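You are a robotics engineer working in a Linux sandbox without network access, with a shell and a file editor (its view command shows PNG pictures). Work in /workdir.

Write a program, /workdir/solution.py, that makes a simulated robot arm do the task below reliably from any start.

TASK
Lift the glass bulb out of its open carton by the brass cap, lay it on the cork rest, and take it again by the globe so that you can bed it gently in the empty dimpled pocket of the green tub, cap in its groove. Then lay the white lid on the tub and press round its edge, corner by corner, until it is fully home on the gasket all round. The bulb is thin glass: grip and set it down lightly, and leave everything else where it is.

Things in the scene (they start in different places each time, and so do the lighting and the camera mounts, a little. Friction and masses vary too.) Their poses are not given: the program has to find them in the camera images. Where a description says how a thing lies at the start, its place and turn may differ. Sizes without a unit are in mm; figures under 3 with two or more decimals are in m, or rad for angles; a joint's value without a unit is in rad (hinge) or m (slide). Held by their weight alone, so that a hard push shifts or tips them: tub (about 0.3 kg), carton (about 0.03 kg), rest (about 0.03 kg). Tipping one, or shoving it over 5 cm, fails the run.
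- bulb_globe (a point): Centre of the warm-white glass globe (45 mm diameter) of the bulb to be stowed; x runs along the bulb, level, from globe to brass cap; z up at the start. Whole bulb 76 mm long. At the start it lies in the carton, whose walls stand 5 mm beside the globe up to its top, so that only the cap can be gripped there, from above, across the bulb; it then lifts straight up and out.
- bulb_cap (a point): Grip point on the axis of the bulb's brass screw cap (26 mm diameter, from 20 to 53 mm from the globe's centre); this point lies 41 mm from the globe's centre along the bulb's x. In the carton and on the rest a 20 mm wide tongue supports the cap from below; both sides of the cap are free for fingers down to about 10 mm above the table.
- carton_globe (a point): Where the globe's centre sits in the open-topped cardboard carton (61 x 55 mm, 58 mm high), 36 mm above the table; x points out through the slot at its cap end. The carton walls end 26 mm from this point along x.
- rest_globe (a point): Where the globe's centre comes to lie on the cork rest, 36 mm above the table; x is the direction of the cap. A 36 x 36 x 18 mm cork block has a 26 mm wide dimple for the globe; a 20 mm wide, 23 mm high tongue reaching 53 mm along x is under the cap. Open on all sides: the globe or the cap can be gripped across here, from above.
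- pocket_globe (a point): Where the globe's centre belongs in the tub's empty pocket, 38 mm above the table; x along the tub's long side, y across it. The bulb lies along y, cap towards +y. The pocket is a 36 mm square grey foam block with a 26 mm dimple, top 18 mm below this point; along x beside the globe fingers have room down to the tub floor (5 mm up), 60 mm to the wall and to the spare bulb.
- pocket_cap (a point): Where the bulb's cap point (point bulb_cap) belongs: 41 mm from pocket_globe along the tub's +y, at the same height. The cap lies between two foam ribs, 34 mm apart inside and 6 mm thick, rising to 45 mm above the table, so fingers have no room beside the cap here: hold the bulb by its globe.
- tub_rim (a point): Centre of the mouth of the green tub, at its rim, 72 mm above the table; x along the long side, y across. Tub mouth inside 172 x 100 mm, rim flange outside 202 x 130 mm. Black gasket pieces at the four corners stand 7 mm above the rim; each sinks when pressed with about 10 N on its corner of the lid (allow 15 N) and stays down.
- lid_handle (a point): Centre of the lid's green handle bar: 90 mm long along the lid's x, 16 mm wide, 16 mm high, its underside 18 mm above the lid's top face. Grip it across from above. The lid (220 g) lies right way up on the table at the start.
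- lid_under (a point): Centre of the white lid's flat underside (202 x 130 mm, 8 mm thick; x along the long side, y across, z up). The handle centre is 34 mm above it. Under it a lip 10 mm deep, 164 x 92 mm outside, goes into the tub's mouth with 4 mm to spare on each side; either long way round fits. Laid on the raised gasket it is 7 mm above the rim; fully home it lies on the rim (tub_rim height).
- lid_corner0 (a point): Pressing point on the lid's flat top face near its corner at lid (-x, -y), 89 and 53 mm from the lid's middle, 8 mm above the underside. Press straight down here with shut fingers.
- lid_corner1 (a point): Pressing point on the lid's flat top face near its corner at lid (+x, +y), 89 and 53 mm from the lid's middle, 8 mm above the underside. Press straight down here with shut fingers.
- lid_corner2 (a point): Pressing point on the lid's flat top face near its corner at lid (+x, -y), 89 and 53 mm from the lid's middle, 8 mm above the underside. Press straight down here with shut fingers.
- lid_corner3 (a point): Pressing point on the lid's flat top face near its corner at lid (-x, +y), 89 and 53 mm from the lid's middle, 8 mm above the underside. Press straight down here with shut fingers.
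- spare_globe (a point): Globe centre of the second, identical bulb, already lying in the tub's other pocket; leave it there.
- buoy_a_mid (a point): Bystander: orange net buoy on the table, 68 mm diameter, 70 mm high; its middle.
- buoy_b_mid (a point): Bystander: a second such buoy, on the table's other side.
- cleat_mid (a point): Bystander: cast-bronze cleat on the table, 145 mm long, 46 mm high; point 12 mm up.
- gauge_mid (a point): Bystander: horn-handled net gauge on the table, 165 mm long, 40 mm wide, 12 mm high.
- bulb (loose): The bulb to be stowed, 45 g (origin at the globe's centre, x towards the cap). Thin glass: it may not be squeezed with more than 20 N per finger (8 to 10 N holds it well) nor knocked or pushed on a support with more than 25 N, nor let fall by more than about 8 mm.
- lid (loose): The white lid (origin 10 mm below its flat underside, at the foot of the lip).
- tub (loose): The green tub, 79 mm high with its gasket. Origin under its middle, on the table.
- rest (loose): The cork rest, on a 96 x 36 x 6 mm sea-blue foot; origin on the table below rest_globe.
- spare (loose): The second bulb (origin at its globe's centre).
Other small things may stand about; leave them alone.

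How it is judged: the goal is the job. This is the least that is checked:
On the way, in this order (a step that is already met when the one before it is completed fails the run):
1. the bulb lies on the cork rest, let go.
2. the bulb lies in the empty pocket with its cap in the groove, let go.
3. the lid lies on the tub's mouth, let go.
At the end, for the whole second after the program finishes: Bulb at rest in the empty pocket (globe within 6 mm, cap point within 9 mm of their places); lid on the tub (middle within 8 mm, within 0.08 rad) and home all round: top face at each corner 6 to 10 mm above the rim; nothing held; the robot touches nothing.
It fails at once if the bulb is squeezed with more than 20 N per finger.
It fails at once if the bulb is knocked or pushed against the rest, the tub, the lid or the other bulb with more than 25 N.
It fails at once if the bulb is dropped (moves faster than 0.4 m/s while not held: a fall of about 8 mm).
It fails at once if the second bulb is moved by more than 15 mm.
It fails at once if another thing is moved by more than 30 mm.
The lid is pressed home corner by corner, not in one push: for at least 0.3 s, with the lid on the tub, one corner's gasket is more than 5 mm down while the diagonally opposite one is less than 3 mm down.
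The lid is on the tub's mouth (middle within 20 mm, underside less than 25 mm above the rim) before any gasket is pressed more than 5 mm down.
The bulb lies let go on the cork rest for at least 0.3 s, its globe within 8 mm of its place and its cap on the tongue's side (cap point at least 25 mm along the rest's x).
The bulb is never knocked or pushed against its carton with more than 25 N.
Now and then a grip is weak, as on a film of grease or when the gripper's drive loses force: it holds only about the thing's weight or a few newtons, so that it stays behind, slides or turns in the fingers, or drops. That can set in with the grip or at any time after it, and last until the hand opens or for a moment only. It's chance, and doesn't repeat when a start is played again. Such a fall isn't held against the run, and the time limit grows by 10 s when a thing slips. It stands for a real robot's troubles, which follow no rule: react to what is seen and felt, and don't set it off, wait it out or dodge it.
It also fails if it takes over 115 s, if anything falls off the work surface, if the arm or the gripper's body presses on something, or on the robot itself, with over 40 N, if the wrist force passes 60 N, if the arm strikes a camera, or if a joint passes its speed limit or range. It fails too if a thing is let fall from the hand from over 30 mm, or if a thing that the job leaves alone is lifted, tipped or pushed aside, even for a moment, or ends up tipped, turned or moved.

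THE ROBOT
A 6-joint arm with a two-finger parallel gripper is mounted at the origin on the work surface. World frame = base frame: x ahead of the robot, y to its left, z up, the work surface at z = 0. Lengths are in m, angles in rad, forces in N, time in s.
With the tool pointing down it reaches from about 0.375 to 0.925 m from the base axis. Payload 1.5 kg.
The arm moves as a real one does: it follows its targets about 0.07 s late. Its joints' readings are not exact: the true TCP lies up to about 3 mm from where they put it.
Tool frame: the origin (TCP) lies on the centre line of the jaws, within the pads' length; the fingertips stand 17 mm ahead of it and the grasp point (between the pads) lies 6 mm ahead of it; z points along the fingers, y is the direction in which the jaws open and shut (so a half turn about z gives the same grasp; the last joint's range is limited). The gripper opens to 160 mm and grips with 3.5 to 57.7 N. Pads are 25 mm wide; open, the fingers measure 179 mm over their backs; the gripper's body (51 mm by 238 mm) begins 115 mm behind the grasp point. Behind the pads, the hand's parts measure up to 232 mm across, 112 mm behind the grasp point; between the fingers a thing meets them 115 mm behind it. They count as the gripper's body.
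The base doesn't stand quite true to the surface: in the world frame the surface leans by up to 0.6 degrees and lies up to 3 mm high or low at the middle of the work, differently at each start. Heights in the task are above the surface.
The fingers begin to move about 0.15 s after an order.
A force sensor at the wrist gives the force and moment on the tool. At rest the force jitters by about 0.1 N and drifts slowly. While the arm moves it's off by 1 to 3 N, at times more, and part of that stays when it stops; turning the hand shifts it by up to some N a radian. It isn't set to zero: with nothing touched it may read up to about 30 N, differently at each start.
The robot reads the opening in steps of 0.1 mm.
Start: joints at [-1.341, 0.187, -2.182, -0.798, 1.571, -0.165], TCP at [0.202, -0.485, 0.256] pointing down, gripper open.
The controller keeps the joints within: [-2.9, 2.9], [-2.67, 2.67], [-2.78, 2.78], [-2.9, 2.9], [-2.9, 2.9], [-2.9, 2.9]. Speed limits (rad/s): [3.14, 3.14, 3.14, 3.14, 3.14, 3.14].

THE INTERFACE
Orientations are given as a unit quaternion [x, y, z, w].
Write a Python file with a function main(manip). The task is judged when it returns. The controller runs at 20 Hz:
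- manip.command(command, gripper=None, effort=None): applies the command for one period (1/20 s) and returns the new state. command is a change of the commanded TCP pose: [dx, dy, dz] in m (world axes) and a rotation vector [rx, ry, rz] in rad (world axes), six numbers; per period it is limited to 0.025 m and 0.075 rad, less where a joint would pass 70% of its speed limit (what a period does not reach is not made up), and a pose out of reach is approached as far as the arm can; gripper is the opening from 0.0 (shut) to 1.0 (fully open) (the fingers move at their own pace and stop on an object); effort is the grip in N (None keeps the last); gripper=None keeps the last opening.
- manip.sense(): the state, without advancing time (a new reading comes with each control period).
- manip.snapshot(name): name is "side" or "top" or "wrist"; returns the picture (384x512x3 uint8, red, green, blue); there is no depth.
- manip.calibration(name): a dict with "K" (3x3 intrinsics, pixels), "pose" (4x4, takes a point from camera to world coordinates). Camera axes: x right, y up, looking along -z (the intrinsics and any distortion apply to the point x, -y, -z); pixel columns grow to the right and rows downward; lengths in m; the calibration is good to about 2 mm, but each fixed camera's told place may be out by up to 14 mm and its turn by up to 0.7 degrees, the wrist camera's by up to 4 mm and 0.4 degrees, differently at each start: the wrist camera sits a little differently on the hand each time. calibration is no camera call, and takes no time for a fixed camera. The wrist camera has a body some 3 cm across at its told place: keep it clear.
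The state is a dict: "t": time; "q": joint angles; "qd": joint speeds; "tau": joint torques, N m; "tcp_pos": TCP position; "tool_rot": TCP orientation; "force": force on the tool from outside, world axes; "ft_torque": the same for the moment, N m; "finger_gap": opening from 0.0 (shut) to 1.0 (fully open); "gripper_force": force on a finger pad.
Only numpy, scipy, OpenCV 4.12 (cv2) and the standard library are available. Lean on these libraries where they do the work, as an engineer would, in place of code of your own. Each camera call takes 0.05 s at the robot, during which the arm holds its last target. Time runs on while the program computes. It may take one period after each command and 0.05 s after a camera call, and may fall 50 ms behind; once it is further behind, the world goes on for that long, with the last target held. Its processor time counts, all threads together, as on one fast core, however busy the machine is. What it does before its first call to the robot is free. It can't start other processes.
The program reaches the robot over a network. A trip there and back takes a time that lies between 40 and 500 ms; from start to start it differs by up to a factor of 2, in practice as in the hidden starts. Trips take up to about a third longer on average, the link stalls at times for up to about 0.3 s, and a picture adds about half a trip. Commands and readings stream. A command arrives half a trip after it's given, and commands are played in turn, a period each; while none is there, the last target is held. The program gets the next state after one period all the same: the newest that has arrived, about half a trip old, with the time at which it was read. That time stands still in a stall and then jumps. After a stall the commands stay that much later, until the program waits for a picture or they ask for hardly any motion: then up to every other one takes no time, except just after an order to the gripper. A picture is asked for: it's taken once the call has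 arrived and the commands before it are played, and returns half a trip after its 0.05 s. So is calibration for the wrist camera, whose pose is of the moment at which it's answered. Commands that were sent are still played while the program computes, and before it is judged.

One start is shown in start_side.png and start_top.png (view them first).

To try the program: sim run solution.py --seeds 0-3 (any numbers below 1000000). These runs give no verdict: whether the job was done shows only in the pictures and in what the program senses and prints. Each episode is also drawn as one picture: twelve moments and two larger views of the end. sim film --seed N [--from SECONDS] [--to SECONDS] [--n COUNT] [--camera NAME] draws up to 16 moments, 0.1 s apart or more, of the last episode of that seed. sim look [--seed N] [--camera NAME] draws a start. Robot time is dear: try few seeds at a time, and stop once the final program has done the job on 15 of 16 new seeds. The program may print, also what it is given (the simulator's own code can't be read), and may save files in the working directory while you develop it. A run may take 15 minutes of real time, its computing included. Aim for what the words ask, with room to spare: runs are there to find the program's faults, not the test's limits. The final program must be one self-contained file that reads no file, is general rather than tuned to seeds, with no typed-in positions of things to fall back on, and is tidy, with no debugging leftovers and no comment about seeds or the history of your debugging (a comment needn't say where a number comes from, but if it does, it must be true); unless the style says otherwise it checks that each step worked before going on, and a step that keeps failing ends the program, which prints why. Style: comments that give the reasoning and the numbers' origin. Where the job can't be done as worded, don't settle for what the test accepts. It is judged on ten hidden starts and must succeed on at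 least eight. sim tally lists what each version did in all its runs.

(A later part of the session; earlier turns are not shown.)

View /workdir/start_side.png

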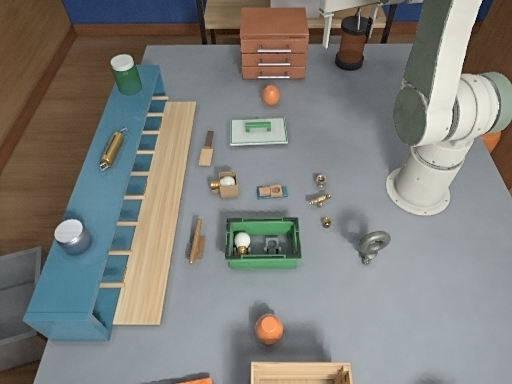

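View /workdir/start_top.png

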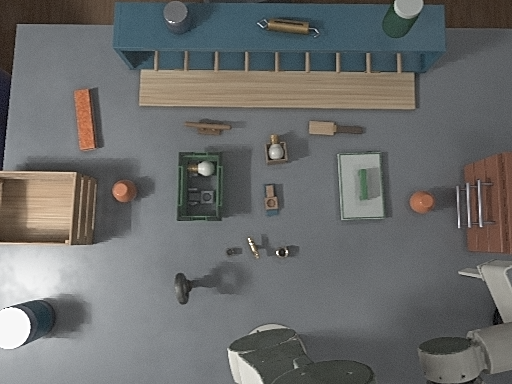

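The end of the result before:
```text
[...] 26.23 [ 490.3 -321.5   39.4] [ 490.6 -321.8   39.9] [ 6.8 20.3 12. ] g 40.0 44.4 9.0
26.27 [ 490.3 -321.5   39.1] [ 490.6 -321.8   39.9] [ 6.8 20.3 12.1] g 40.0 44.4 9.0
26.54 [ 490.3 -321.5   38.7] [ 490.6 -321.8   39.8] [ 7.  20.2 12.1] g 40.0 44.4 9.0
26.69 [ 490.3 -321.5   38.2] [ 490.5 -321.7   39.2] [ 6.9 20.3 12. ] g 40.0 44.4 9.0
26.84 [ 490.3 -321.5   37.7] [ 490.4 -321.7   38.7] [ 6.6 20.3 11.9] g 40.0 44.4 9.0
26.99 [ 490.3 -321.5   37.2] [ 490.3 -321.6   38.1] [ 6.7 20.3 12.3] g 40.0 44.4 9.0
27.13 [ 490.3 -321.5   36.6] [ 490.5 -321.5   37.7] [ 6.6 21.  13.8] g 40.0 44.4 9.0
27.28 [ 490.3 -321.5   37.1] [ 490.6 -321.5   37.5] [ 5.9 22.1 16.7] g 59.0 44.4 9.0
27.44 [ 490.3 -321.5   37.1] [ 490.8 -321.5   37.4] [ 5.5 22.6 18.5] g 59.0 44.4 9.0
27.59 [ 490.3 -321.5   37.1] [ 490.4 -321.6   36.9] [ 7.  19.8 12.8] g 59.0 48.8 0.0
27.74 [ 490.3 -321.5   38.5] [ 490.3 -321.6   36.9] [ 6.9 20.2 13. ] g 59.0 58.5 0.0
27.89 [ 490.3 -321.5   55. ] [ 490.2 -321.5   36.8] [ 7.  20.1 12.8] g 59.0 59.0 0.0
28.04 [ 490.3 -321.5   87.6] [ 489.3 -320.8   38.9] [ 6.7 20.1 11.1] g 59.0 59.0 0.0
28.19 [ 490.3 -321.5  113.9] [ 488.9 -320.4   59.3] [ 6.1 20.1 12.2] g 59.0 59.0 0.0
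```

```bash
cd /workdir && wc solution.py && sed -n 1,520p solution.py
```

```bash
cd /workdir && sed -n '521,$p' solution.py | head -c 29000
```

```text
 1170  7836 56837 solution.py
"""Stow a glass bulb in the tub by way of the cork rest, then lay the lid on and press it home.

Seeing.  The top camera only says roughly where things are (colour patterns).  Each thing is
then measured from close above by fitting a model of its edges to a wrist picture.  The wrist
camera's mount is first corrected by fitting the finger pads in the same way.

Touching.  The arm is stiff (5 to 15 N/mm, measured) and its readings arrive late, so every
contact is made at a creep whose speed is set by the measured delay of the link.

Slipping.  A grip is checked in a picture just after lift-off and again before setting down,
and by the finger gap all the way.  Every try starts by looking where the thing is now.

Lengths are in m, except in the models of things, which are written in mm like the task.
"""
from dataclasses import dataclass
from functools import partial
from itertools import product
from typing import Callable

import cv2
import numpy as np
from numpy.linalg import inv, norm
from scipy.optimize import least_squares
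from scipy.spatial.transform import Rotation

MM = 1e-3


class Failure(Exception):
    """A step keeps failing: the program ends."""


class Retry(Exception):
    """This try went wrong and the hand is open: look again and start over."""


# ---------------------------------------------------------------------------------- poses

def pose(xyz=(0, 0, 0), yaw=0.0, pitch=0.0, roll=0.0):
    """A 4x4 pose.  Positive pitch dips the x axis (for the bulb: the cap)."""
    T = np.eye(4)
    T[:3, :3] = Rotation.from_euler("ZYX", [yaw, pitch, roll]).as_matrix()
    T[:3, 3] = xyz
    return T


def apply(T, points):
    return np.asarray(points) @ T[:3, :3].T + T[:3, 3]


def yaw_of(T):
    return np.arctan2(T[1, 0], T[0, 0])


def pitch_of(T):
    return np.arctan2(-T[2, 0], np.hypot(T[0, 0], T[1, 0]))


def level(T, z=None):
    """T without its tilt, at height z if one is given."""
    return pose((T[0, 3], T[1, 3], T[2, 3] if z is None else z), yaw_of(T))


def shifted(T, xyz):
    T = T.copy()
    T[:3, 3] += xyz
    return T


def raised(T, dz):
    return shifted(T, (0, 0, dz))


def distance(A, B):
    return norm(A[:3, 3] - B[:3, 3])


def wrap(angle, period=2 * np.pi):
    return (angle + period / 2) % period - period / 2


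def turns(n, period=2 * np.pi):
    return np.arange(n) * period / n


# ------------------------------------------------------------------- what things look like
# Sizes are the task's.  Those it doesn't give (the rim's strips, the lid's stripe, the bulb's
# neck, the pads' outline, the pockets' places in the tub) were measured in wrist pictures.
#
# Cues, for finding a thing: (colour, where it is, where it is not), seen from above.

def box(x, y, x0, x1, half_width):
    return (x >= x0) & (x <= x1) & (np.abs(y) <= half_width)


def frame(x, y, hx, hy, width):
    return box(x, y, -hx - width, hx + width, hy + width) & ~box(x, y, -hx, hx, hy)


def tub_cues(x, y):
    rim = frame(x, y, 82, 46, 19)
    # The spare bulb tells one end from the other.
    return [("green", rim, frame(x, y, 104, 68, 12)),
            ("pale", np.hypot(x - 56, y + 15) < 22, rim | (np.hypot(x + 56, y - 15) < 22))]


def lid_cues(x, y):
    face, around = frame(x, y, 70, 34, 23), frame(x, y, 104, 68, 12)
    return [("pale", face, around), ("green", frame(x, y, 95, 59, 6), face | around),
            ("green", box(x, y, -45, 45, 14), face)]


def rest_cues(x, y):
    around = frame(x - 13, y, 50, 22, 8)
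    return [("warm", box(x, y, -17, 17, 17), around), ("warm", box(x, y, 19, 52, 9), around),
            ("blue", box(x, y, -35, -21, 17), around)]


def bulb_cues(x, y, rise=0.0):
    """`rise` is the angle by which the cap points towards the camera."""
    c, s = np.cos(rise), np.sin(rise)
    near, far = 26 * c - 9 * s, 52 * c + 9 * s
    cap, r = box(x, y, near, far, 11), np.hypot(x, y)
    globe, ring = (r < 20) & ~cap, (r > 25) & (r < 33)
    beside_cap = box(x, y, max(near + 6, 24), far + 10, 22) & ~box(x, y, 0, far + 3, 15)
    return [("pale", globe, ring & (x < 15)), ("pale", globe, ring & (x > -15)),
            ("yellow", cap, globe), ("yellow", cap, beside_cap)]


# Edges, for measuring a thing: rows of (point, direction along the edge, direction across it,
# RGB weights of a colour that rises in that direction).  They depend on the camera's place,
# `eye`, in the thing's frame.

LIGHT = (1 / 3, 1 / 3, 1 / 3)
GREEN = (0, 1, 0)
WARM = (1, 0, -1)
NOT_BLUE = (0, 0, -0.6)
NOT_GREEN = (1, -0.7, 0)


def edge_rows(points, along, across, colour):
    return np.hstack(np.broadcast_arrays(points * MM, along, across, colour))


def line(a, b, across, colour, step):
    a, b = np.array(a, float), np.array(b, float)
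    n = max(2, round(norm(b - a) / step))
    points = a + (b - a) * ((np.arange(n) + 0.5) / n)[:, None]
    return edge_rows(points, (b - a) / norm(b - a), across, colour)


def tub_edges(eye):
    """The outlines of the flat black strips in the rim, between the gasket pieces."""
    z, rows = 72.7, []      # this makes the rim's height agree with the height felt through the lid
    for s in (-1, 1):
        for y, out in ((54, -s), (62, s)):
            rows.append(line((-50, s * y, z), (50, s * y, z), (0, out, 0), GREEN, 4))
        for x, out in ((90, -s), (98, s)):
            rows.append(line((s * x, -15, z), (s * x, 15, z), (out, 0, 0), GREEN, 2))
        for out in (-1, 1):
            rows.append(line((s * 91, out * 18, z), (s * 97, out * 18, z), (0, out, 0), GREEN, 1.5))
    return np.vstack(rows)


def lid_edges(eye):
    """The inner side of the green stripe round the top face (origin: the underside's middle)."""
    rows = []
    for s in (-1, 1):
        rows.append(line((-93, s * 59.5, 8), (93, s * 59.5, 8), (0, -s, 0), NOT_GREEN, 5))
        rows.append(line((s * 95.5, -57, 8), (s * 95.5, 57, 8), (-s, 0, 0), NOT_GREEN, 4))
    return np.vstack(rows)


def rest_edges(eye):
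    """The cork's outline: each upright face's foot if the face is seen, else its top."""
    faces = [((-18, -16), (-18, 16), (-1, 0), 18), ((53, -8), (53, 8), (1, 0), 23)]
    for s in (-1, 1):
        faces += [((-16, 18 * s), (16, 18 * s), (0, s), 18), ((23, 10 * s), (51, 10 * s), (0, s), 23)]
    rows = []
    for a, b, out, top in faces:
        z = 6 if np.dot(eye[:2] / MM - a, out) > 0 else top
        rows.append(line((*a, z), (*b, z), (-out[0], -out[1], 0), WARM, 2))
    return np.vstack(rows)


def bulb_edges(eye):
    """The outlines of globe, neck and cap, and the line where the glass meets the brass."""
    R, r, neck, end = 22.3, 12.7, 23.4, 52.8
    sin, cos = 0.466, 0.885             # of the half angle of the neck, a cone tangent to the globe
    eye, axis = eye / MM, np.array([1.0, 0, 0])
    off_axis = np.hypot(eye[1], eye[2])
    up = np.array([0, eye[1], eye[2]]) / off_axis
    side = np.cross(axis, up)

    sight, k, a = eye / norm(eye), R / norm(eye), turns(48)[:, None]
    out = k * sight + np.sqrt(1 - k * k) * (np.cos(a) * side + np.sin(a) * np.cross(sight, side))
    out = out[out[:, 0] < sin]
    rows = [edge_rows(R * out, np.cross(sight, out), -out, LIGHT)]
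    for s in (-1, 1):
        k = (R - eye[0] * sin) / (cos * off_axis)
        if abs(k) < 1:
            radial = k * up + s * np.sqrt(1 - k * k) * side
            out = sin * axis + cos * radial
            rows.append(line(R * out, R * out + 13 * (cos * axis - sin * radial), -out, LIGHT, 2.5))
        k = min(r / off_axis, 1)
        out = k * up + s * np.sqrt(1 - k * k) * side
        rows.append(line(r * out + (neck + 3) * axis, r * out + (end - 1) * axis, -out, WARM, 2.5))
    a = np.linspace(-1.1, 1.1, 13)[:, None]
    for x, inward, near, colour in ((neck, 1, 1, NOT_BLUE), (end, -1, np.sign(end - eye[0]), WARM)):
        out = near * np.cos(a) * up + np.sin(a) * side
        rows.append(edge_rows(r * out + x * axis, np.cross(axis, out), inward * axis, colour))
    rows = np.vstack(rows)

    # Leave out what the bulb hides of itself, taking its inside as a row of balls.
    points = rows[:, :3] / MM
    rays = (eye - points) / norm(eye - points, axis=1, keepdims=True)
    seen = np.ones(len(rows), bool)
    for x, radius in ((0, R - 1), (28, r - 1), (35, r - 1), (42, r - 1)):
        to_ball = x * axis - points
        ahead = np.maximum((to_ball * rays).sum(1), 0)
        seen &= norm(to_ball - ahead[:, None] * rays, axis=1) > radius
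    return rows[seen]


def pad_edges(eye, gap):
    """The black pads' outlines in the tool frame; unlike the shiny fingers they hold in any light."""
    y, rows = gap / 2 / MM, []
    for s, inset in ((-1, 0.75), (1, 1.4)):
        rows += [line((-11.5, s * (y + inset), -45), (-11.5, s * (y + inset), 13), (-1, 0, 0), LIGHT, 3),
                 line((12.5, s * (y + 2.5), -45), (12.5, s * (y + 2.5), 13), (1, 0, 0), LIGHT, 8),
                 line((-9, s * (y + 0.75), 16.5), (9, s * (y + 0.75), 16.5), (0, 0, 1), LIGHT, 1.2),
                 line((-9, s * (y + 2.5), -52), (9, s * (y + 2.5), -52), (0, 0, -1), LIGHT, 1.2)]
    return np.vstack(rows)


@dataclass
class Thing:
    name: str
    cues: Callable
    edges: Callable
    radius: float               # of a circle that holds the cues
    cue_height: float           # of the cues above the thing's origin
    pose: np.ndarray            # where it is believed to be
    solids: tuple = ()          # boxes (x0, x1, y0, y1, top), in mm, that fingers must keep out of
    astray: bool = False        # not in a known seat: it may lie tilted and at any height
    dropped: bool = False       # it fell from the hand, somewhere round `pose`


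# ---------------------------------------------------------------------------------- vision

def ramp(value, low, high):
    return np.clip((value - low) / (high - low), 0, 1)


class View:
    """A picture and the camera that took it."""

    def __init__(self, image, K, camera):
        self.K, self.camera, self.eye = np.array(K), np.array(camera), np.array(camera)[:3, 3]
        self.free = np.ones(image.shape[:2], np.uint8)      # 0 where the hand is in the way
        # The grey table fills most of a picture, so the median colour stands for the lighting.
        rgb = image.astype(np.float32) + 5
        rgb /= np.median(rgb[:320:4, ::4].reshape(-1, 3), axis=0)
        self.smooth = cv2.GaussianBlur(rgb, (0, 0), 0.7)
        r, g, b = cv2.split(rgb)
        mean = (r + g + b) / 3
        self.colours = {"green": ramp((g - np.maximum(r, b)) / mean, 0.0, 0.18),
                        "warm": ramp((r - b) / mean, 0.05, 0.4),
                        "yellow": ramp((np.minimum(r, g) - b) / np.maximum(mean, 0.7), 0.05, 0.45),
                        "blue": ramp((b - r) / mean, 0.0, 0.25),
                        "pale": ramp(np.minimum(np.minimum(r, g), b), 0.7, 1.7)}

    def project(self, points):
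        p = (points - self.eye) @ self.camera[:3, :3] * (1, -1, -1)
        return p[..., :2] / p[..., 2:] * self.K[[0, 1], [0, 1]] + self.K[:2, 2]

    def colour_at(self, name, points):
        """How much of a colour shows at a 2-D array of world points (0 behind the hand)."""
        uv = self.project(points).astype(np.float32)
        return cv2.remap(self.colours[name] * self.free, uv, None, cv2.INTER_LINEAR)

    def cluttered(self, points, bulb):
        """Which of the world points look to be on something other than bare table or the bulb.

        The carton and the bystanders are brown, orange or glinting; shadows are grey and soft."""
        grey = self.smooth.mean(axis=2)
        steep = np.hypot(*np.gradient(grey)) > 0.1
        busy = cv2.morphologyEx(np.uint8(steep | (self.colours["warm"] > 0.5)), cv2.MORPH_CLOSE, np.ones((5, 5)))
        outline = self.project(apply(bulb, bulb_edges(apply(inv(bulb), self.eye))[:, :3]))
        outline = cv2.convexHull(np.int32(np.round(outline)))
        cv2.fillConvexPoly(busy, outline, 0)
        cv2.polylines(busy, [outline], True, 0, 6)
        return cv2.remap(busy, np.float32(self.project(points))[None], None, cv2.INTER_NEAREST)[0] > 0

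    def along_sight(self, point, z):
        """The point at height z that looks to be in the same place as `point`."""
        return self.eye + (point - self.eye) * (z - self.eye[2]) / (point[2] - self.eye[2])

    def search(self, cues, radius, centre, span, cell, yaws, avoid=None):
        """Best match of the cues on the level plane through `centre`, not at `avoid`: (score, pose).

        The score is the geometric mean of the cues' contrasts, so that all must be there."""
        k = int(radius / cell)
        steps = [np.arange(-n - k, n + k + 1) for n in np.ceil(np.array(span) / cell).astype(int)]
        x, y = np.meshgrid(centre[0] + cell * steps[0], centre[1] + cell * steps[1], indexing="ij")
        plane = np.dstack([x, y, np.full_like(x, centre[2])])
        maps = {name: self.colour_at(name, plane) for name in self.colours}
        plane = plane[k:-k, k:-k]
        allowed = 1.0 if avoid is None else norm(plane[..., :2] - avoid[:2], axis=2) > 35 * MM
        u, v = np.mgrid[-k:k + 1, -k:k + 1] * cell / MM
        best = (-1.0, None)
        for yaw in yaws:
            c, s = np.cos(yaw), np.sin(yaw)
            score, tests = allowed, cues(c * u + s * v, c * v - s * u)
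            for name, inside, outside in tests:
                kernel = np.float32(inside / inside.sum() - outside / outside.sum())
                score = score * np.maximum(cv2.matchTemplate(maps[name], kernel, cv2.TM_CCORR), 0)
            i = np.unravel_index(score.argmax(), score.shape)
            if score[i] ** (1 / len(tests)) > best[0]:
                best = (score[i] ** (1 / len(tests)), pose(plane[i], yaw))
        return best

    def find_edges(self, model, T, reach):
        """Look `reach` pixels either way across each edge of the model, placed at T.

        Returns, for the points the hand doesn't hide: model point, the edge's pixel, the unit
        normal, the edge's distance from where it was expected, and its strength."""
        edges = model(apply(inv(T), self.eye))
        points = apply(T, edges[:, :3])
        uv = self.project(points)
        along, side = (self.project(points + MM * edges[:, i:i + 3] @ T[:3, :3].T) - uv for i in (3, 6))
        along /= norm(along, axis=1, keepdims=True) + 1e-9
        normal = along[:, ::-1] * (1, -1)
        normal *= np.where((side * normal).sum(1) < 0, -1, 1)[:, None]
        s = np.arange(-reach - 1, reach + 1.01, 0.5)
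        grid = np.float32(uv[:, None] + s[:, None] * normal[:, None])
        profile = sum(cv2.remap(self.smooth, grid + np.float32(k * along[:, None]), None, cv2.INTER_LINEAR)
                      for k in (-1, 0, 1)) / 3
        profile = np.einsum("nsc,nc->ns", profile, edges[:, 9:])
        slope = profile[:, 2:] - profile[:, :-2]
        before, here, after, s = slope[:, :-2], slope[:, 1:-1], slope[:, 2:], s[2:-2]
        merit = ((here >= before) & (here > after)) * here * np.exp(-0.5 * (s / reach) ** 2)
        best = np.arange(len(uv)), merit.argmax(1)
        a, b, c = before[best], here[best], after[best]
        shift = s[best[1]] + np.clip(0.25 * (a - c) / np.minimum(a - 2 * b + c, -1e-6), -0.5, 0.5)
        seen = cv2.remap(self.free, np.float32(uv[:, None] + normal[:, None] * [[-2], [2]]), None,
                         cv2.INTER_NEAREST).all(1)
        return (edges[seen, :3], (uv + shift[:, None] * normal)[seen], normal[seen], shift[seen],
                merit[best][seen])

    def support(self, model, T, reach):
        """The share of the model's visible edges that have a clear edge about where T puts them."""
        *_, shift, strength = self.find_edges(model, T, reach)
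        agreement = ramp(strength, FAINT_EDGE / 2, 2 * FAINT_EDGE) * np.exp(-(shift / (0.7 * reach)) ** 2)
        return agreement.sum() / (len(shift) + 5)

    def fit(self, model, guess, sigma, reaches=(6, 4, 2.5, 2), pivot=(0, 0, 0)):
        """Pull the model onto the picture's edges: (pose, support).

        `sigma` is how well the guess is known: x, y, z, roll, pitch, yaw in its own axes."""
        def placed(x):
            D = np.eye(4)
            D[:3, :3] = cv2.Rodrigues((x * sigma)[3:])[0]
            D[:3, 3] = (x * sigma)[:3] + pivot - D[:3, :3] @ pivot
            return guess @ D

        def cost(x, points, uv, normal, scale):
            # Cauchy loss on the edges only: shadows give false ones, but the prior stays Gaussian.
            miss = ((self.project(apply(placed(x), points)) - uv) * normal).sum(1) / scale
            return np.r_[np.sign(miss) * np.sqrt(np.log1p(miss * miss)), x]

        x = np.zeros(6)
        for reach in reaches:
            points, uv, normal, _, strength = self.find_edges(model, placed(x), reach)
            found = strength > FAINT_EDGE
            if found.sum() < 12:
                return guess, 0.0
            x = least_squares(cost, x, args=(points[found], uv[found], normal[found], reach / 4),
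                              method="lm", max_nfev=60, xtol=1e-3, ftol=1e-3).x
        return placed(x), self.support(model, placed(x), 2)

    def best_fit(self, model, guesses, sigma, reaches=(6, 4, 2.5, 2), tries=4):
        """Fit from the likeliest few of many guesses and keep the best."""
        guesses = sorted(guesses, key=lambda T: -self.support(model, T, reaches[1]))[:tries]
        return max((self.fit(model, T, sigma, reaches) for T in guesses), key=lambda result: result[1])


FAINT_EDGE = 0.028      # per pixel, as a share of the table's brightness: a little above the noise
GOOD_FIT = 0.58         # support from which a fit is trusted: true ones had over 0.64, false under 0.55
POOR_FIT = 0.4          # support below which the thing counts as not seen


def locate(view, thing, guess, z_sigma=4 * MM, tilt_sigma=0.005):
    """Measure a thing that stands level near `guess`.  The top camera may be 30 mm out."""
    cell, turn = (2 * MM, 0.06) if thing.radius < 0.1 else (3 * MM, 0.025)
    _, T = view.search(thing.cues, thing.radius, raised(guess, thing.cue_height)[:3, 3], (0.036, 0.036),
                       cell, yaw_of(guess) + turn * np.arange(-6, 7))
    # Colours mislead by a few cells when the hand or what it holds hides part of the thing.
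    guesses = [guess] + [level(T, guess[2, 3]) @ pose((2 * i * cell, 2 * j * cell, 0), 2 * k * turn)
                         for i, j, k in product((-1, 0, 1), (-1, 0, 1), (-2, -1, 0, 1, 2))]
    return view.best_fit(thing.edges, guesses, (0.01, 0.01, z_sigma, tilt_sigma, tilt_sigma, 0.2), tries=3)


def relocate_bulb(view, bulb, centre, span, spare):
    """Find a bulb that may lie any way, on the table or on top of something."""
    guesses = []
    for rise, angles in ((0.0, (-0.5, -0.25, 0, 0.25, 0.5)), (0.9, (0.6, 0.8, 1.0, 1.2))):
        score, T = view.search(partial(bulb_cues, rise=rise), bulb.radius, (*centre[:2], 0.036), (span, span),
                               3 * MM, turns(32), spare)
        if score < 0.15:
            continue
        to_eye = (view.eye - T[:3, 3]) / norm(view.eye - T[:3, 3])
        for z, angle in product((0.023, 0.036, 0.05, 0.065, 0.08), angles):
            axis = np.cos(angle) * T[:3, 0] + np.sin(angle) * to_eye
            guesses.append(pose(view.along_sight(T[:3, 3], z), np.arctan2(axis[1], axis[0]),
                                -np.arcsin(axis[2] / norm(axis))))
    if not guesses:
        return None, 0.0
    T, support = view.best_fit(bulb_edges, guesses, (0.01, 0.01, 0.01, 1e-3, 0.2, 0.2), tries=6)
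    # Edges alone can be fooled by clutter, or slide onto the spare.
    cap, globe = (apply(T, MM * np.array([list(product(xs, (-6, 0, 6), (0,)))])) for xs in ((34, 41, 48), (-14, -7, 0)))
    if (view.colour_at("yellow", cap).mean() < view.colour_at("yellow", globe).mean() + 0.25
            or norm(view.along_sight(T[:3, 3], spare[2]) - spare) < 30 * MM):
        return None, 0.0
    return pose(T[:3, 3], yaw_of(T), pitch_of(T)), support


def relocate_lid(view, lid, centre, span):
    """Find a lid that may lie on the table, on the tub, or aslant on something."""
    guesses, tilts = [], (-0.4, -0.2, 0, 0.2, 0.4)
    for z in (0.01, 0.045, 0.08):
        _, T = view.search(lid_cues, lid.radius, (*centre[:2], z + lid.cue_height), (span, span), 5 * MM,
                           turns(30, np.pi))
        guesses += [pose((*T[:2, 3], z), yaw_of(T), pitch, roll) for pitch, roll in product(tilts, tilts)]
    return view.best_fit(lid_edges, guesses, (0.02, 0.02, 0.03, 0.2, 0.2, 0.2), (14, 9, 6, 4, 2.5, 2))


# ------------------------------------------------------------------------------------- arm

PERIOD = 0.05
STROKE = 0.160
# Moves are planned for the hand frame: at the grasp point, z up the fingers, x to the camera.
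HAND_IN_TOOL = pose((0, 0, 6 * MM), roll=np.pi)
FINGERTIP = 11 * MM     # below the grasp point
NEAREST = 0.385         # from the base axis; the elbow is at its limit at 0.375


def tool_pose(state):
    T = pose(state["tcp_pos"])
    T[:3, :3] = Rotation.from_quat(state["tool_rot"]).as_matrix()
    return T


def base_angle(H):
    """Joint 1 for a hand pose; the hand sits 86 mm beside the arm's plane (from joint readings)."""
    return np.arctan2(H[1, 3], H[0, 3]) - np.arcsin(0.086 / max(norm(H[:2, 3]), 0.3))


def can_turn_to(H):
    """Joint 6 is the base angle less the hand's yaw, and ends at 2.9."""
    return abs(wrap(yaw_of(H) - base_angle(H))) < 2.85


def within_reach(H):
    """Close to the base, lean the hand so that the wrist (0.26 up the fingers) stays further out."""
    outward = np.array([*H[:2, 3], 0]) / norm(H[:2, 3])
    wrist = outward @ apply(H, (0, 0, 0.26))
    lean = np.cross((0, 0, 1), outward) * max(NEAREST - wrist, 0) / 0.26
    H = H.copy()
    H[:3, :3] = Rotation.from_rotvec(lean).as_matrix() @ H[:3, :3]
    return H


def to_polar(H):
    """Paths are straight in these coordinates: they never cut in towards the base."""
    yaw, pitch, roll = Rotation.from_matrix(H[:3, :3]).as_euler("ZYX")
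    return np.array([norm(H[:2, 3]), np.arctan2(H[1, 3], H[0, 3]), H[2, 3],
                     base_angle(H) + wrap(yaw - base_angle(H)), pitch, roll])


def from_polar(p):
    return pose((p[0] * np.cos(p[1]), p[0] * np.sin(p[1]), p[2]), *p[3:])


def timing(a, b, speed, accel):
    """For a leg between polar points: (its time at full speed, the time to get up to that speed).

    The controller drops what exceeds 1.5 rad/s at the tool or 2.2 rad/s at a joint."""
    d = b - a
    length, turn, tilt = norm([d[0], d[1] * max(a[0], b[0]), d[2]]), norm(d[3:]), norm(d[4:])
    last_joint = abs(d[3] - d[1]) + 0.7 * abs(d[0])
    # The wrist is 0.33 from the grasp point and 0.21 nearer the base; tilting swings it too.
    shoulder = (norm(d[[0, 2]]) + 0.33 * tilt) / max(min(a[0], b[0]) - 0.21, 0.16) + tilt
    effort = np.pi / 2 * max(length / accel, turn / 4)      # a cosine ramp peaks at pi/2 of its mean
    cruise = max(length / speed, turn / 1.35, last_joint / 1.85, shoulder / 1.7, np.sqrt(effort), 0.08)
    return cruise, max(effort / cruise, 0.08)


def progress(t, cruise, ramp_time):
    """The share of a leg done at time t, with cosine ramps of speed at both ends."""
    def run_up(t):
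        u = np.clip(t / ramp_time, 0, 1)
        return ramp_time / 2 * (u - np.sin(np.pi * u) / np.pi) + max(t - ramp_time, 0)
    return (run_up(t) - run_up(t - cruise)) / cruise


class Arm:
    """Streams moves, keeps track of the commanded pose, and takes wrist pictures."""

    def __init__(self, manip):
        self.manip = manip
        start = manip.sense()["t"]
        told = manip.calibration("wrist")
        self.state = manip.sense()
        self.trip = self.state["t"] - start
        self.K, self.mount = told["K"], inv(tool_pose(self.state)) @ told["pose"]
        self.mount_support = 0.0
        self.goal, self.goal_known = level(self.hand), False
        self.opening, self.effort = STROKE, 9.0
        self.holding = None     # width of the thing in the fingers
```

```text

    @property
    def hand(self):
        return tool_pose(self.state) @ HAND_IN_TOOL

    @property
    def gap(self):
        return self.state["finger_gap"] * STROKE

    @property
    def delay(self):
        """From an order to the reading that shows it: a trip, the arm's lag and a period or two."""
        return self.trip + 0.15

    def step(self, H):
        old, new = self.goal @ inv(HAND_IN_TOOL), H @ inv(HAND_IN_TOOL)
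        move = new[:3, 3] - old[:3, 3]
        turn = Rotation.from_matrix(new[:3, :3] @ old[:3, :3].T).as_rotvec()
        self.state = self.manip.command(np.r_[move, turn], self.opening / STROKE, self.effort)
        self.goal = H
        if self.holding and self.gap < self.holding - 2.5 * MM:
            # Open and stop at once, or the fingers may come down on what fell.
            self.opening, self.holding = self.holding + 15 * MM, None
            for share in (0.6, 0.3):
                self.step(shifted(self.goal, share * move * (1, 1, 0)))
            raise Retry("it slipped out of the fingers")

    def wait(self, seconds, until=lambda: False):
        for _ in range(int(np.ceil(seconds / PERIOD))):
            if until():
                break
            self.step(self.goal)

    def move(self, *goals, speed=0.45, accel=1.0):
        """Through the goals in turn; a leg starts as the one before it slows down."""
        if not all(can_turn_to(H) for H in goals):
            raise Failure("the wrist can't turn as far as the job needs")
        points = [to_polar(self.goal)] + [to_polar(within_reach(H)) for H in goals]
        legs, end, last_ramp = [], 0.0, 0.0
        for a, b in zip(points, points[1:]):
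            if norm(b - a) > 1e-5:
                cruise, ramp_time = timing(a, b, speed, accel)
                start = end - 0.7 * min(ramp_time, last_ramp)
                legs.append((b - a, start, cruise, ramp_time))
                end, last_ramp = start + cruise + ramp_time, ramp_time
        for t in PERIOD * np.arange(1, np.ceil(end / PERIOD) + 1):
            p = points[0] + sum(change * progress(t - start, *times) for change, start, *times in legs)
            self.step(within_reach(from_polar(p)))

    def above(self, z):
        """The present pose, raised straight up to z if it is lower."""
        return raised(self.goal, max(z - self.goal[2, 3], 0))

    def settle_at(self, H):
        """Let the readings catch up, then take out the millimetre or so that joint friction leaves."""
        self.wait(self.delay + 0.1)
        error = np.clip(H[:2, 3] - self.hand[:2, 3], -2 * MM, 2 * MM)
        self.step(shifted(self.goal, (*error, 0)))

    def creep(self, depth, overshoot, until, slant=(0, 0)):
        """Go down by at most `depth` until a reading says stop; returns whether one did.

        The hand runs on by `overshoot` while that reading is on its way.  It stands still when
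        the link stalls."""
        floor, seen = self.goal[2, 3] - depth, None
        while not until():
            if self.goal[2, 3] <= floor:
                return False
            fresh, seen = self.state["t"] != seen, self.state["t"]
            down = fresh * overshoot / self.delay * PERIOD
            self.step(shifted(self.goal, down * np.array([*slant, -1])))
        return True

    def push(self):
        """A gauge of the upward force from now on (the sensor has a large, wandering offset)."""
        zero = self.state["force"][2]
        return lambda: self.state["force"][2] - zero

    def close(self, width, effort):
        """Shut at 40 mm/s, so as not to knock, and only to just inside the thing's width."""
        self.effort = effort
        while self.opening > width - 5 * MM:
            self.opening = max(self.opening - 2 * MM, width - 5 * MM)
            self.step(self.goal)
        self.wait(self.delay + 0.7, until=lambda: self.state["gripper_force"] > 0.8 * effort)
        if abs(self.gap - width) > 2.4 * MM:
            self.release(width)
            raise Retry("the fingers didn't close on it")
        self.holding = width

    def release(self, width):
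        self.opening, self.holding = width + 14 * MM, None
        self.wait(self.delay + 1.0, until=lambda: self.gap > width + 5 * MM)

    def look(self):
        self.wait(0.25)     # the arm lags its target and rings a little
        start = self.state["t"]
        image = self.manip.snapshot("wrist")
        self.state = self.manip.sense()
        self.trip = min(self.trip, (self.state["t"] - start) / 1.5)     # any one call may hit a stall
        # Commands are relative: learn where they really put the hand.
        error = self.hand[:3, 3] - self.goal[:3, 3]
        if not self.goal_known or norm(error) > 2.5 * MM:
            self.goal, self.goal_known = shifted(self.goal, error), True
        return self.wrist_view(image)

    def wrist_view(self, image):
        tool = tool_pose(self.state)
        if self.mount_support < 0.8 and self.gap > STROKE - MM:
            self.correct_mount(image)
        view = View(image, self.K, tool @ self.mount)
        h = self.gap / 2 / MM
        solids = [list(product((-20, 26), (-130, 130), (-120,)))]      # the gripper's body
        for s in (-1, 1):                                                   # finger and its slide
            solids += [[*product((-13, 13), (s * h, s * (h + 10)), (17,)),
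                        *product((-13, 13), (s * h, s * (h + 13)), (-95,))],
                       list(product((-14, 14), (s * h, s * (h + 60)), (-91, -109)))]
        for solid in solids:
            corners = view.project(apply(tool, np.array(solid) * MM))
            cv2.fillConvexPoly(view.free, cv2.convexHull(np.int32(np.round(corners))), 0)
        return view

    def correct_mount(self, image):
        """The told mount may be 4 mm and 0.4 degrees out; the open pads show by how much."""
        view = View(image, self.K, self.mount)
        T, support = view.fit(partial(pad_edges, gap=self.gap), np.eye(4), [2.5 * MM] * 3 + [0.003] * 3,
                              (9, 6, 4, 2.5, 2), pivot=view.eye)
        if support > max(self.mount_support, POOR_FIT):
            self.mount, self.mount_support = inv(T) @ self.mount, support


# ------------------------------------------------------------------------------------- job

@dataclass(eq=False)
class Grip:
    point: tuple            # between the pads, in the thing's frame
    width: float
    effort: float
    depth: float            # how far past the point the hand goes, to leave pad to spare in a slide


# The cap is taken 2 mm beyond its point, which keeps the pads 4 mm from the carton's wall.
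CAP = Grip((43 * MM, 0, 0), 26 * MM, 9.0, 5 * MM)
GLOBE = Grip((0, 0, 0), 45 * MM, 9.0, 9 * MM)
HANDLE = Grip((0, 0, 34 * MM), 16 * MM, 25.0, 6 * MM)

ON_REST = pose((0, 0, 36 * MM))
IN_POCKET = pose((-26 * MM, -15 * MM, 38 * MM), np.pi / 2)
SPARE = (56 * MM, -15 * MM, 38 * MM)
RIM, GASKET, LID_THICKNESS = 72 * MM, 7 * MM, 8 * MM
CORNERS = [(89 * MM, 53 * MM), (89 * MM, -53 * MM), (-89 * MM, -53 * MM), (-89 * MM, 53 * MM)]

TUB_SOLIDS = ((-101, -86, -65, 65, 79), (86, 101, -65, 65, 79), (-101, 101, -65, -50, 79),
              (-101, 101, 50, 65, 79), (33, 79, -38, 38, 61), (-49, -43, 8, 40, 45), (-9, -3, 8, 40, 45),
              (-44, -8, -33, 38, 20))       # walls, spare bulb, ribs, block
LID_SOLIDS = ((-101, 101, -65, 65, 8), (-45, 45, -8, 8, 42))

CARTON_HEIGHT = 58 * MM
CLEAR = 0.14            # a hand height at which fingers or lid pass over the tub with 2 cm to spare
GLASS_SPEED = 0.2       # a bulb that slips at this speed still comes down close by
TRIES = 9


class Job:
    def __init__(self, manip):
        self.manip, self.arm = manip, Arm(manip)
        self.home = self.arm.goal
        self.tub = Thing("tub", tub_cues, tub_edges, 0.145, RIM, pose(), TUB_SOLIDS)
        self.lid = Thing("lid", lid_cues, lid_edges, 0.145, LID_THICKNESS, pose((0, 0, 10 * MM)), LID_SOLIDS)
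        self.rest = Thing("rest", rest_cues, rest_edges, 0.08, 18 * MM, pose())
        self.bulb = Thing("bulb", bulb_cues, bulb_edges, 0.068, 0.0, pose((0, 0, 36 * MM)))
        self.top_error = np.zeros(3)    # to be added to what the top camera says
        self.view = None        # the picture in which a thing was last measured
        self.blocked = set()    # ways of taking the fallen bulb that ran into something

    def run(self):
        self.survey()
        self.stow_bulb()
        self.close_tub()

    def report(self, text):
        print(f"{self.arm.state['t']:5.1f} s  {text}")

    # ---- finding things

    def top_view(self):
        told = self.manip.calibration("top")
        return View(self.manip.snapshot("top"), told["K"], told["pose"])

    def spot(self, view, thing, z):
        """Search the top picture for a thing with its origin at height z; None if it isn't there."""
        big = thing.radius > 0.1
        yaws = turns(24, np.pi) if thing is self.lid else turns(48 if big else 32)
        spare = apply(self.tub.pose, SPARE) - self.top_error if thing is self.bulb else None
        # The whole table between the base and the shelf.
        score, T = view.search(thing.cues, thing.radius, (0.56, 0, z + thing.cue_height), (0.28, 0.5),
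                               6 * MM if big else 4 * MM, yaws, spare)
        return shifted(level(T, z), self.top_error) if score > 0.2 else None    # true finds score over 0.3

    def survey(self):
        top = self.top_view()
        self.arm.correct_mount(self.manip.snapshot("wrist"))
        for thing in (self.tub, self.lid, self.rest, self.bulb):
            thing.pose = self.spot(top, thing, thing.pose[2, 3])
            if thing.pose is None:
                raise Failure(f"the top camera doesn't show the {thing.name}")
        # The top camera's error and the table's height are much the same for all four things.
        rough = self.rest.pose
        self.measure_rest()
        self.top_error = (self.rest.pose - rough)[:3, 3]
        for thing in (self.tub, self.lid, self.bulb):
            thing.pose = shifted(thing.pose, self.top_error)
        if self.arm.mount_support < POOR_FIT:
            raise Failure("the wrist camera doesn't show the finger pads")

    def look_at(self, thing, T, height=None):
        """A picture from above T, with the thing clear of the fingers."""
        arm = self.arm
        if thing is self.lid:       # either way round will do: take the one nearer the tub's
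            T = pose(T[:3, 3], yaw_of(self.tub.pose) + wrap(yaw_of(T) - yaw_of(self.tub.pose), np.pi))
        if height is None:
            height = T[2, 3] + 0.14 if thing is self.lid else 0.125
        H = level(T, height)
        while not can_turn_to(H @ pose(yaw=0.1)) or not can_turn_to(H @ pose(yaw=-0.1)):
            H = H @ pose(yaw=0.1 * np.sign(wrap(base_angle(H) - yaw_of(H))))
        H = H @ pose((-0.02 if thing is self.lid else 0, 0, 0))
        clear = min(height, CLEAR)
        if arm.goal[2, 3] < clear - 0.03:       # don't spread the fingers while down among things
            arm.move(arm.above(clear - 0.01))
        arm.opening = STROKE if thing.astray or arm.mount_support < 0.8 else 0.085
        arm.move(H)
        arm.wait(0.5, until=lambda: arm.gap > 0.7 * arm.opening)
        self.view = arm.look()
        return self.view

    def measure_rest(self):
        for _ in range(3):
            T, support = locate(self.look_at(self.rest, self.rest.pose), self.rest, self.rest.pose)
            if support > POOR_FIT:
                self.rest.pose = level(T)
                return
        raise Failure("the wrist camera doesn't show the rest")

    def update_tub(self, view):
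        T, support = locate(view, self.tub, self.tub.pose)
        if support > GOOD_FIT:
            self.tub.pose = level(T)
        return support > GOOD_FIT

    def relocate(self, view, thing, T, span):
        if thing is self.lid:
            return relocate_lid(view, thing, T[:3, 3], span)
        return relocate_bulb(view, thing, T[:3, 3], span, apply(self.tub.pose, SPARE))

    def find(self, thing):
        """Measure the bulb or the lid: where it should be, or else wherever it has got to."""
        if not thing.astray:
            # The bulb is too small to give its own height well; that of its support is known.
            sigmas = (0.3 * MM, 0.005) if thing is self.bulb else (4 * MM, 0.02)
            T, support = locate(self.look_at(thing, thing.pose), thing, thing.pose, *sigmas)
            if support > GOOD_FIT:
                thing.pose = level(T)
                return
            thing.astray = True
        if not thing.dropped and self.close_in(thing, thing.pose, GOOD_FIT):
            return
        T, support = self.relocate(self.look_at(thing, thing.pose, 0.26), thing, thing.pose, 0.2)
        if support > 0.5 and self.close_in(thing, T, GOOD_FIT):
            return
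        # It has gone further: ask the top camera, if need be with the arm out of its way.
        for parked in (False, True):
            if parked:
                self.arm.move(self.arm.above(self.home[2, 3]), self.home)
            T = self.spot(self.top_view(), thing, 0.02)
            if T is not None and self.close_in(thing, T, POOR_FIT):
                return
        raise Failure(f"can't find the {thing.name} again")

    def close_in(self, thing, last, needed):
        """Look from close by until two pictures agree: a fallen bulb may still be rolling."""
        for _ in range(6):
            view = self.look_at(thing, last, max(last[2, 3] + 0.11, CLEAR))
            T, support = self.relocate(view, thing, last, 0.06)
            if support < needed:
                return False
            if norm(view.along_sight(T[:3, 3], last[2, 3]) - last[:3, 3]) < 2.5 * MM:
                thing.pose, thing.dropped = T, False
                return True
            last = T
        return False

    # ---- holding things

    def pick(self, thing, grip, H, wary=False):
        """Take the thing with the hand at H; returns its pose in the hand."""
        arm = self.arm
        if not 0.3 < norm(H[:2, 3]) < 0.9:
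            raise Failure(f"the {thing.name} lies out of reach")
        arm.opening = grip.width + (10 if thing is self.bulb and thing.astray else 15) * MM
        over = H @ pose((0, 0, max(0.1 - H[2, 3], 0.05)))
        arm.wait(0.3 if arm.gap > 0.1 else 0.0)
        if wary:
            self.feel_down(over, H)
        else:
            arm.move(over, H, accel=0.5)
        arm.close(grip.width, grip.effort)
        self.blocked.clear()
        held = inv(arm.hand) @ thing.pose
        held[1, 3] -= apply(held, grip.point)[1]     # the fingers have centred it

        # A failing grip shows in the first 12 mm, where putting the thing back does no harm.
        start = arm.goal
        arm.move(raised(start, 12 * MM), accel=0.4)
        held, slipped = self.check_grip(arm.look(), thing, grip, held)
        if slipped:
            arm.effort = 0.4 * grip.effort      # so that it yields in the fingers as it lands
            arm.move(start, speed=0.025)
            arm.release(grip.width)
            raise Retry("it didn't come up with the fingers")
        if thing.astray:
            self.leave_flange(thing)
        return held

    def leave_flange(self, thing):
        """What fell against the tub may lie under its flange, and would tip it if lifted straight."""
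        to_tub = inv(self.tub.pose) @ thing.pose
        outline = apply(to_tub, thing.edges(apply(inv(thing.pose), self.view.eye))[:, :3]) / MM
        outside = to_tub[:2, 3] - np.clip(to_tub[:2, 3], (-0.101, -0.065), (0.101, 0.065))
        if outside.any() and (box(*outline[:, :2].T, -109, 109, 73) & (outline[:, 2] < 60)).any():
            away = self.tub.pose[:3, :2] @ outside / norm(outside)
            self.arm.move(shifted(self.arm.goal, 15 * MM * away + (0, 0, 15 * MM)), accel=0.4)

    def feel_down(self, over, H):
        """Go down to H where something may be in the fingers' way."""
        arm = self.arm
        depth = 0.04        # the fingertips start above the tallest bystander near the bulb, the cleat
        arm.move(over, raised(H, depth), accel=0.5)
        arm.settle_at(H)
        push = arm.push()
        if arm.creep(depth, 2.5 * MM, lambda: push() > 2.5):
            arm.move(raised(arm.goal, 3 * MM))
            if arm.goal[2, 3] > H[2, 3] + 3 * MM:
                raise Retry("something is in the fingers' way")

    def check_grip(self, view, thing, grip, held):
        """The thing's pose in the hand now, and whether it has slipped from `held`."""
        hand, between_pads = self.arm.hand, apply(held, grip.point)

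        def slid(dx, dz, pitch):
            return hand @ pose(between_pads + (dx * MM, 0, dz * MM), pitch=pitch) @ pose(-between_pads) @ held

        if thing is self.lid:
            guesses = [slid(0, dz, pitch) for dz, pitch in product((0, -7, -14, -21), (0, -0.15, 0.15, -0.3, 0.3))]
            T, support = view.best_fit(lid_edges, guesses, (5 * MM, MM, 6 * MM, 0.01, 0.1, 0.02),
                                       (10, 6, 4, 2.5, 2), tries=2)
            if support < POOR_FIT:
                return held, False
            now = inv(hand) @ T
            return now, distance(now, held) > 5 * MM or abs(pitch_of(now) - pitch_of(held)) > 0.08

        # Gravity turns the bulb about the line between the pads, its heavy end down.
        heavy = 1 if grip is GLOBE else -1
        guesses = [slid(dx, dz, heavy * angle)
                   for dx, dz, angle in product((-3, 0, 3), (0, -6, -12, -18), np.arange(0, 1.55, 0.1))]
        T, support = view.best_fit(bulb_edges, guesses, (3 * MM, 0.5 * MM, 3 * MM, 1e-3, 0.1, 0.04))
        same, same_support = view.fit(bulb_edges, hand @ held, (MM, 0.5 * MM, 0.3 * MM, 1e-3, 0.01, 0.02),
                                      (4, 2.5, 2))
        now = inv(hand) @ T
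        moved = distance(now, held) > 4 * MM or now[:3, 0] @ held[:3, 0] < np.cos(0.2)
        if moved and support > same_support + 0.08:
            return now, True
        return held, False

    def set_down(self, H, grip, below):
        """Creep from just above H to the first touch, but at most `below` past H, and let go."""
        arm = self.arm
        arm.settle_at(H)
        push = arm.push()

        def landed():       # a light push from higher up is only the thing turning level
            return push() > (1.5 if arm.hand[2, 3] < H[2, 3] + 3.5 * MM else 7.0)

        if arm.creep(arm.goal[2, 3] - H[2, 3] + below, (1.2 if grip is HANDLE else 0.75) * MM, landed):
            arm.step(raised(arm.goal, 0.5 * MM))        # take back most of the overshoot
        arm.release(grip.width)

    def attempt(self, thing, action):
        """Run one try at moving a thing, then see where the thing is."""
        try:
            action()
        except Retry as why:
            self.report(f"{thing.name}: {why}")
            hand = self.arm.hand
            if norm((hand - thing.pose)[:2, 3]) > 0.06 or hand[2, 3] > thing.pose[2, 3] + 0.07:
                thing.pose, thing.astray, thing.dropped = level(hand, thing.pose[2, 3]), True, True
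        self.find(thing)

    # ---- the bulb

    def bulb_lies(self, seat, tolerance):
        T = inv(seat) @ self.bulb.pose
        return norm(T[:2, 3]) < tolerance and abs(T[2, 3]) < 7 * MM and T[0, 0] > np.cos(0.25)

    def stow_bulb(self):
        self.find(self.bulb)
        in_carton = self.bulb.pose
        rested = False
        for _ in range(TRIES):
            if distance(self.bulb.pose, self.tub.pose) < 0.09:      # then the picture holds the whole rim
                self.update_tub(self.view)
            if rested and self.bulb_lies(self.tub.pose @ IN_POCKET, 4 * MM):
                self.report("bulb in its pocket")
                return
            if norm((self.bulb.pose - in_carton)[:2, 3]) < 12 * MM:
                grip, H, wary = CAP, self.hand_for(CAP), False
            elif self.bulb_lies(self.rest.pose @ ON_REST, 7 * MM):
                self.report("bulb on the rest")
                rested, grip, H, wary = True, GLOBE, self.hand_for(GLOBE), False
            elif self.bulb.astray:
                self.rest.astray = True     # the bulb weighs more than the rest and may have hit it
                grip, H, wary = self.choose_grip()
            else:                           # it was measured as if it lay level in a seat
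                self.bulb.astray = True
                self.find(self.bulb)
                continue
            self.attempt(self.bulb, partial(self.move_bulb, grip, H, wary, rested))
        raise Failure("the bulb isn't in its pocket after several tries")

    def hand_for(self, grip, skew=0.0):
        """The hand's pose for a grip on the bulb as it lies: tilted with it, up to 20 degrees."""
        T = self.bulb.pose
        H = pose(apply(T, grip.point), yaw_of(T) + skew, np.clip(pitch_of(T), -0.35, 0.35))
        H = raised(H, 0 if self.bulb.astray else -grip.depth)       # only the seats have room below
        H[2, 3] = max(H[2, 3], self.rest.pose[2, 3] + FINGERTIP + 6 * MM)
        return H

    def choose_grip(self):
        """For a fallen bulb: the grip with most room for the fingers, by the globe if possible."""
        options = []
        for grip, skew in [(GLOBE, skew) for skew in (0, 0.2, -0.2, 0.38, -0.38, 0.6, -0.6)] + [(CAP, 0)]:
            H = self.hand_for(grip, skew)
            if not can_turn_to(H):
                continue
            y = grip.width / 2 / MM + np.arange(2, 18, 3)
            tips = apply(H, MM * np.array(list(product(range(-15, 16, 5), np.r_[y, -y], (-12,)))))
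            x, y, _ = apply(inv(self.tub.pose), tips).T / MM
            hit = self.view.cluttered(tips, self.bulb.pose) & ~box(x, y, -101, 101, 65)
            for thing in (self.tub, self.lid):
                x, y, z = apply(inv(thing.pose), tips).T / MM
                for x0, x1, y0, y1, top in thing.solids:
                    hit |= (x > x0) & (x < x1) & (y > y0) & (y < y1) & (z < top)
            cost = hit.mean() + 0.01 * abs(skew) + 0.01 * (grip is CAP) + ((grip, skew) in self.blocked)
            options.append((cost, hit.mean() > 0.04, grip, skew, H))
        _, tight, grip, skew, H = min(options, key=lambda option: option[0])
        self.blocked.add((grip, skew))
        # 4 mm higher the tips still reach past the bulb's middle, and they clear flat things.
        return grip, raised(H, 4 * MM * tight), tight or distance(H, self.tub.pose) < 0.1

    def move_bulb(self, grip, H, wary, rested):
        """Take the bulb to the pocket if it has been on the rest and is held right; else to the rest."""
        arm = self.arm
        held = self.pick(self.bulb, grip, H, wary)
        unsure = self.bulb.astray       # then its height in the hand comes from pictures alone

        def fits_pocket():      # only then do the fingers miss the ribs, and can the cap be swung up
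            return (grip is GLOBE and abs(held[1, 0]) < 0.4 and pitch_of(held) < 0.95
                    and can_turn_to(self.hand_over(self.tub.pose @ IN_POCKET, grip, held, 0.0)))

        seat = None
        if rested and fits_pocket():
            # Come in across the tub's side, not over the spare bulb.
            pocket = self.tub.pose @ IN_POCKET
            side = np.clip(apply(inv(pocket), arm.goal[:3, 3])[0], -0.07, 0.07)
            view = self.carry_bulb(grip, held, pocket @ pose((side, 0, 0)), pocket)
            held, slipped = self.check_grip(view, self.bulb, grip, held)
            unsure |= slipped
            if not self.update_tub(view):
                arm.move(raised(arm.goal, 0.04))
                rested = self.update_tub(arm.look())
            if rested and fits_pocket():
                seat = self.tub.pose @ IN_POCKET
        if seat is None:
            if self.rest.astray:        # look at it from one side, past the bulb
                self.relocate_rest(self.carry_bulb(grip, held, self.rest.pose @ pose((0, 0.09, 0))))
            seat = self.rest.pose @ ON_REST
            held, slipped = self.check_grip(self.carry_bulb(grip, held, seat), self.bulb, grip, held)
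            unsure |= slipped
        self.bulb.pose, self.bulb.astray = seat, False
        self.lay_bulb(seat, grip, held, margin=(6 if unsure else 3.5) * MM)

    def carry_bulb(self, grip, held, *places):
        """Carry it over the places, as low as is safe so that a fall is short; returns a picture."""
        arm = self.arm
        path = [self.hand_over(T, grip, held, 0.0) for T in places]
        track = np.linspace(arm.goal[:3, 3], path[-1][:3, 3], 20)
        x, y, _ = apply(inv(self.tub.pose), track).T / MM
        near_tub = box(x, y, -165, 165, 130).any()      # its flange, and the bulb's reach round the hand
        tallest = RIM + GASKET if near_tub or self.bulb.astray else CARTON_HEIGHT
        lowest = min(held[2, 3] - 22.5 * MM, apply(held, (53 * MM, 0, 0))[2] - 13 * MM, -FINGERTIP)
        z = self.rest.pose[2, 3] + tallest + 10 * MM - lowest
        # Off first and across after, without rounding the corner: the carton is only 5 mm away.
        arm.move(level(arm.above(z)), speed=GLASS_SPEED, accel=0.6)
        arm.move(*[level(H, z) for H in path], speed=GLASS_SPEED, accel=0.6)
        return arm.look()

    def relocate_rest(self, view):
        rest = self.rest
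        _, T = view.search(rest_cues, rest.radius, raised(rest.pose, rest.cue_height)[:3, 3], (0.07, 0.07),
                           3 * MM, turns(32))
        T, support = locate(view, rest, level(T, rest.pose[2, 3]), MM)
        if support < POOR_FIT:
            raise Failure("can't find the rest again")
        rest.pose, rest.astray = level(T), False

    @staticmethod
    def hand_over(seat, grip, held, pitch):
        """The level hand's pose when the bulb, at this pitch, has its low end on the seat."""
        low_end = np.zeros(3)       # the globe, in its dimple
        place = np.zeros(3)
        if pitch > 0:               # the cap's lower edge, well onto the tongue
            low_end = np.array([53, 0, -13]) * MM
            place = low_end - (8 * MM * min(pitch / 0.6, 1), 0, 0)
        bulb = seat @ pose(place, pitch=pitch) @ pose(-low_end)
        # The bulb turns about the point between the pads, so that point keeps its place in the hand.
        H = pose(yaw=yaw_of(seat) - np.arcsin(held[1, 0]))
        return shifted(H, apply(bulb, grip.point) - apply(H @ held, grip.point))

    def lay_bulb(self, seat, grip, held, margin):
        """Set the bulb down, creeping from `margin` above the seat, and let go."""
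        arm = self.arm
        H = self.hand_over(seat, grip, held, 0.0)
        pitch = np.arctan2(-held[2, 0], held[0, 0])
        if abs(pitch) < 0.15:
            arm.move(level(H, arm.goal[2, 3]), raised(H, margin), accel=0.3)
        else:
            # Rest its low end on the seat and swing the hand round that, so that it turns level.
            self.report(f"bulb: turned {np.degrees(pitch):.0f} degrees in the fingers, easing it level")
            first = self.hand_over(seat, grip, held, pitch)
            arm.move(level(first, arm.goal[2, 3]), raised(first, 5 * MM), accel=0.3)
            arm.effort = 0.5 * grip.effort
            arm.settle_at(first)
            push = arm.push()
            arm.creep(8 * MM, 1.0 * MM, lambda: push() > 1.0)
            error = arm.goal[2, 3] - first[2, 3]
            for share in np.linspace(1, 0, int(abs(pitch) / 0.03))[1:]:
                arm.step(raised(self.hand_over(seat, grip, held, share * pitch),
                                share * error + (1 - share) * 3.5 * MM))
        self.set_down(H, grip, margin + 1.5 * MM)

    # ---- the lid

    def lid_on_tub(self):
        """Whether the lip (164 x 92) is over the mouth (172 x 100), give or take the camera's 1.5 mm."""
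        lip = apply(inv(self.tub.pose) @ self.lid.pose, MM * np.array(list(product((-82, 82), (-46, 46), (0,)))))
        return (np.abs(lip[:, :2]) < (87.5 * MM, 51.5 * MM)).all() and abs(lip[:, 2].mean() - RIM - 3 * MM) < 7 * MM

    def close_tub(self):
        self.find(self.lid)
        for _ in range(TRIES):
            if self.lid_on_tub() and not self.tub.astray:
                self.report("lid on the tub")
                if self.press_lid():
                    self.report("lid home all round")
                    return
            else:
                self.attempt(self.lid, self.move_lid)
                # A lid that fell, or doesn't go in, may have shoved the tub.
                self.tub.astray = not self.lid_on_tub() and distance(self.lid.pose, self.tub.pose) < 0.25
        raise Failure("the lid isn't home after several tries")

    def move_lid(self):
        arm = self.arm
        if abs(wrap(yaw_of(self.lid.pose) - yaw_of(self.tub.pose))) > np.pi / 2:
            self.lid.pose = self.lid.pose @ pose(yaw=np.pi)
        held = self.pick(self.lid, HANDLE, self.lid.pose @ raised(pose(HANDLE.point), -HANDLE.depth))
        height =
```

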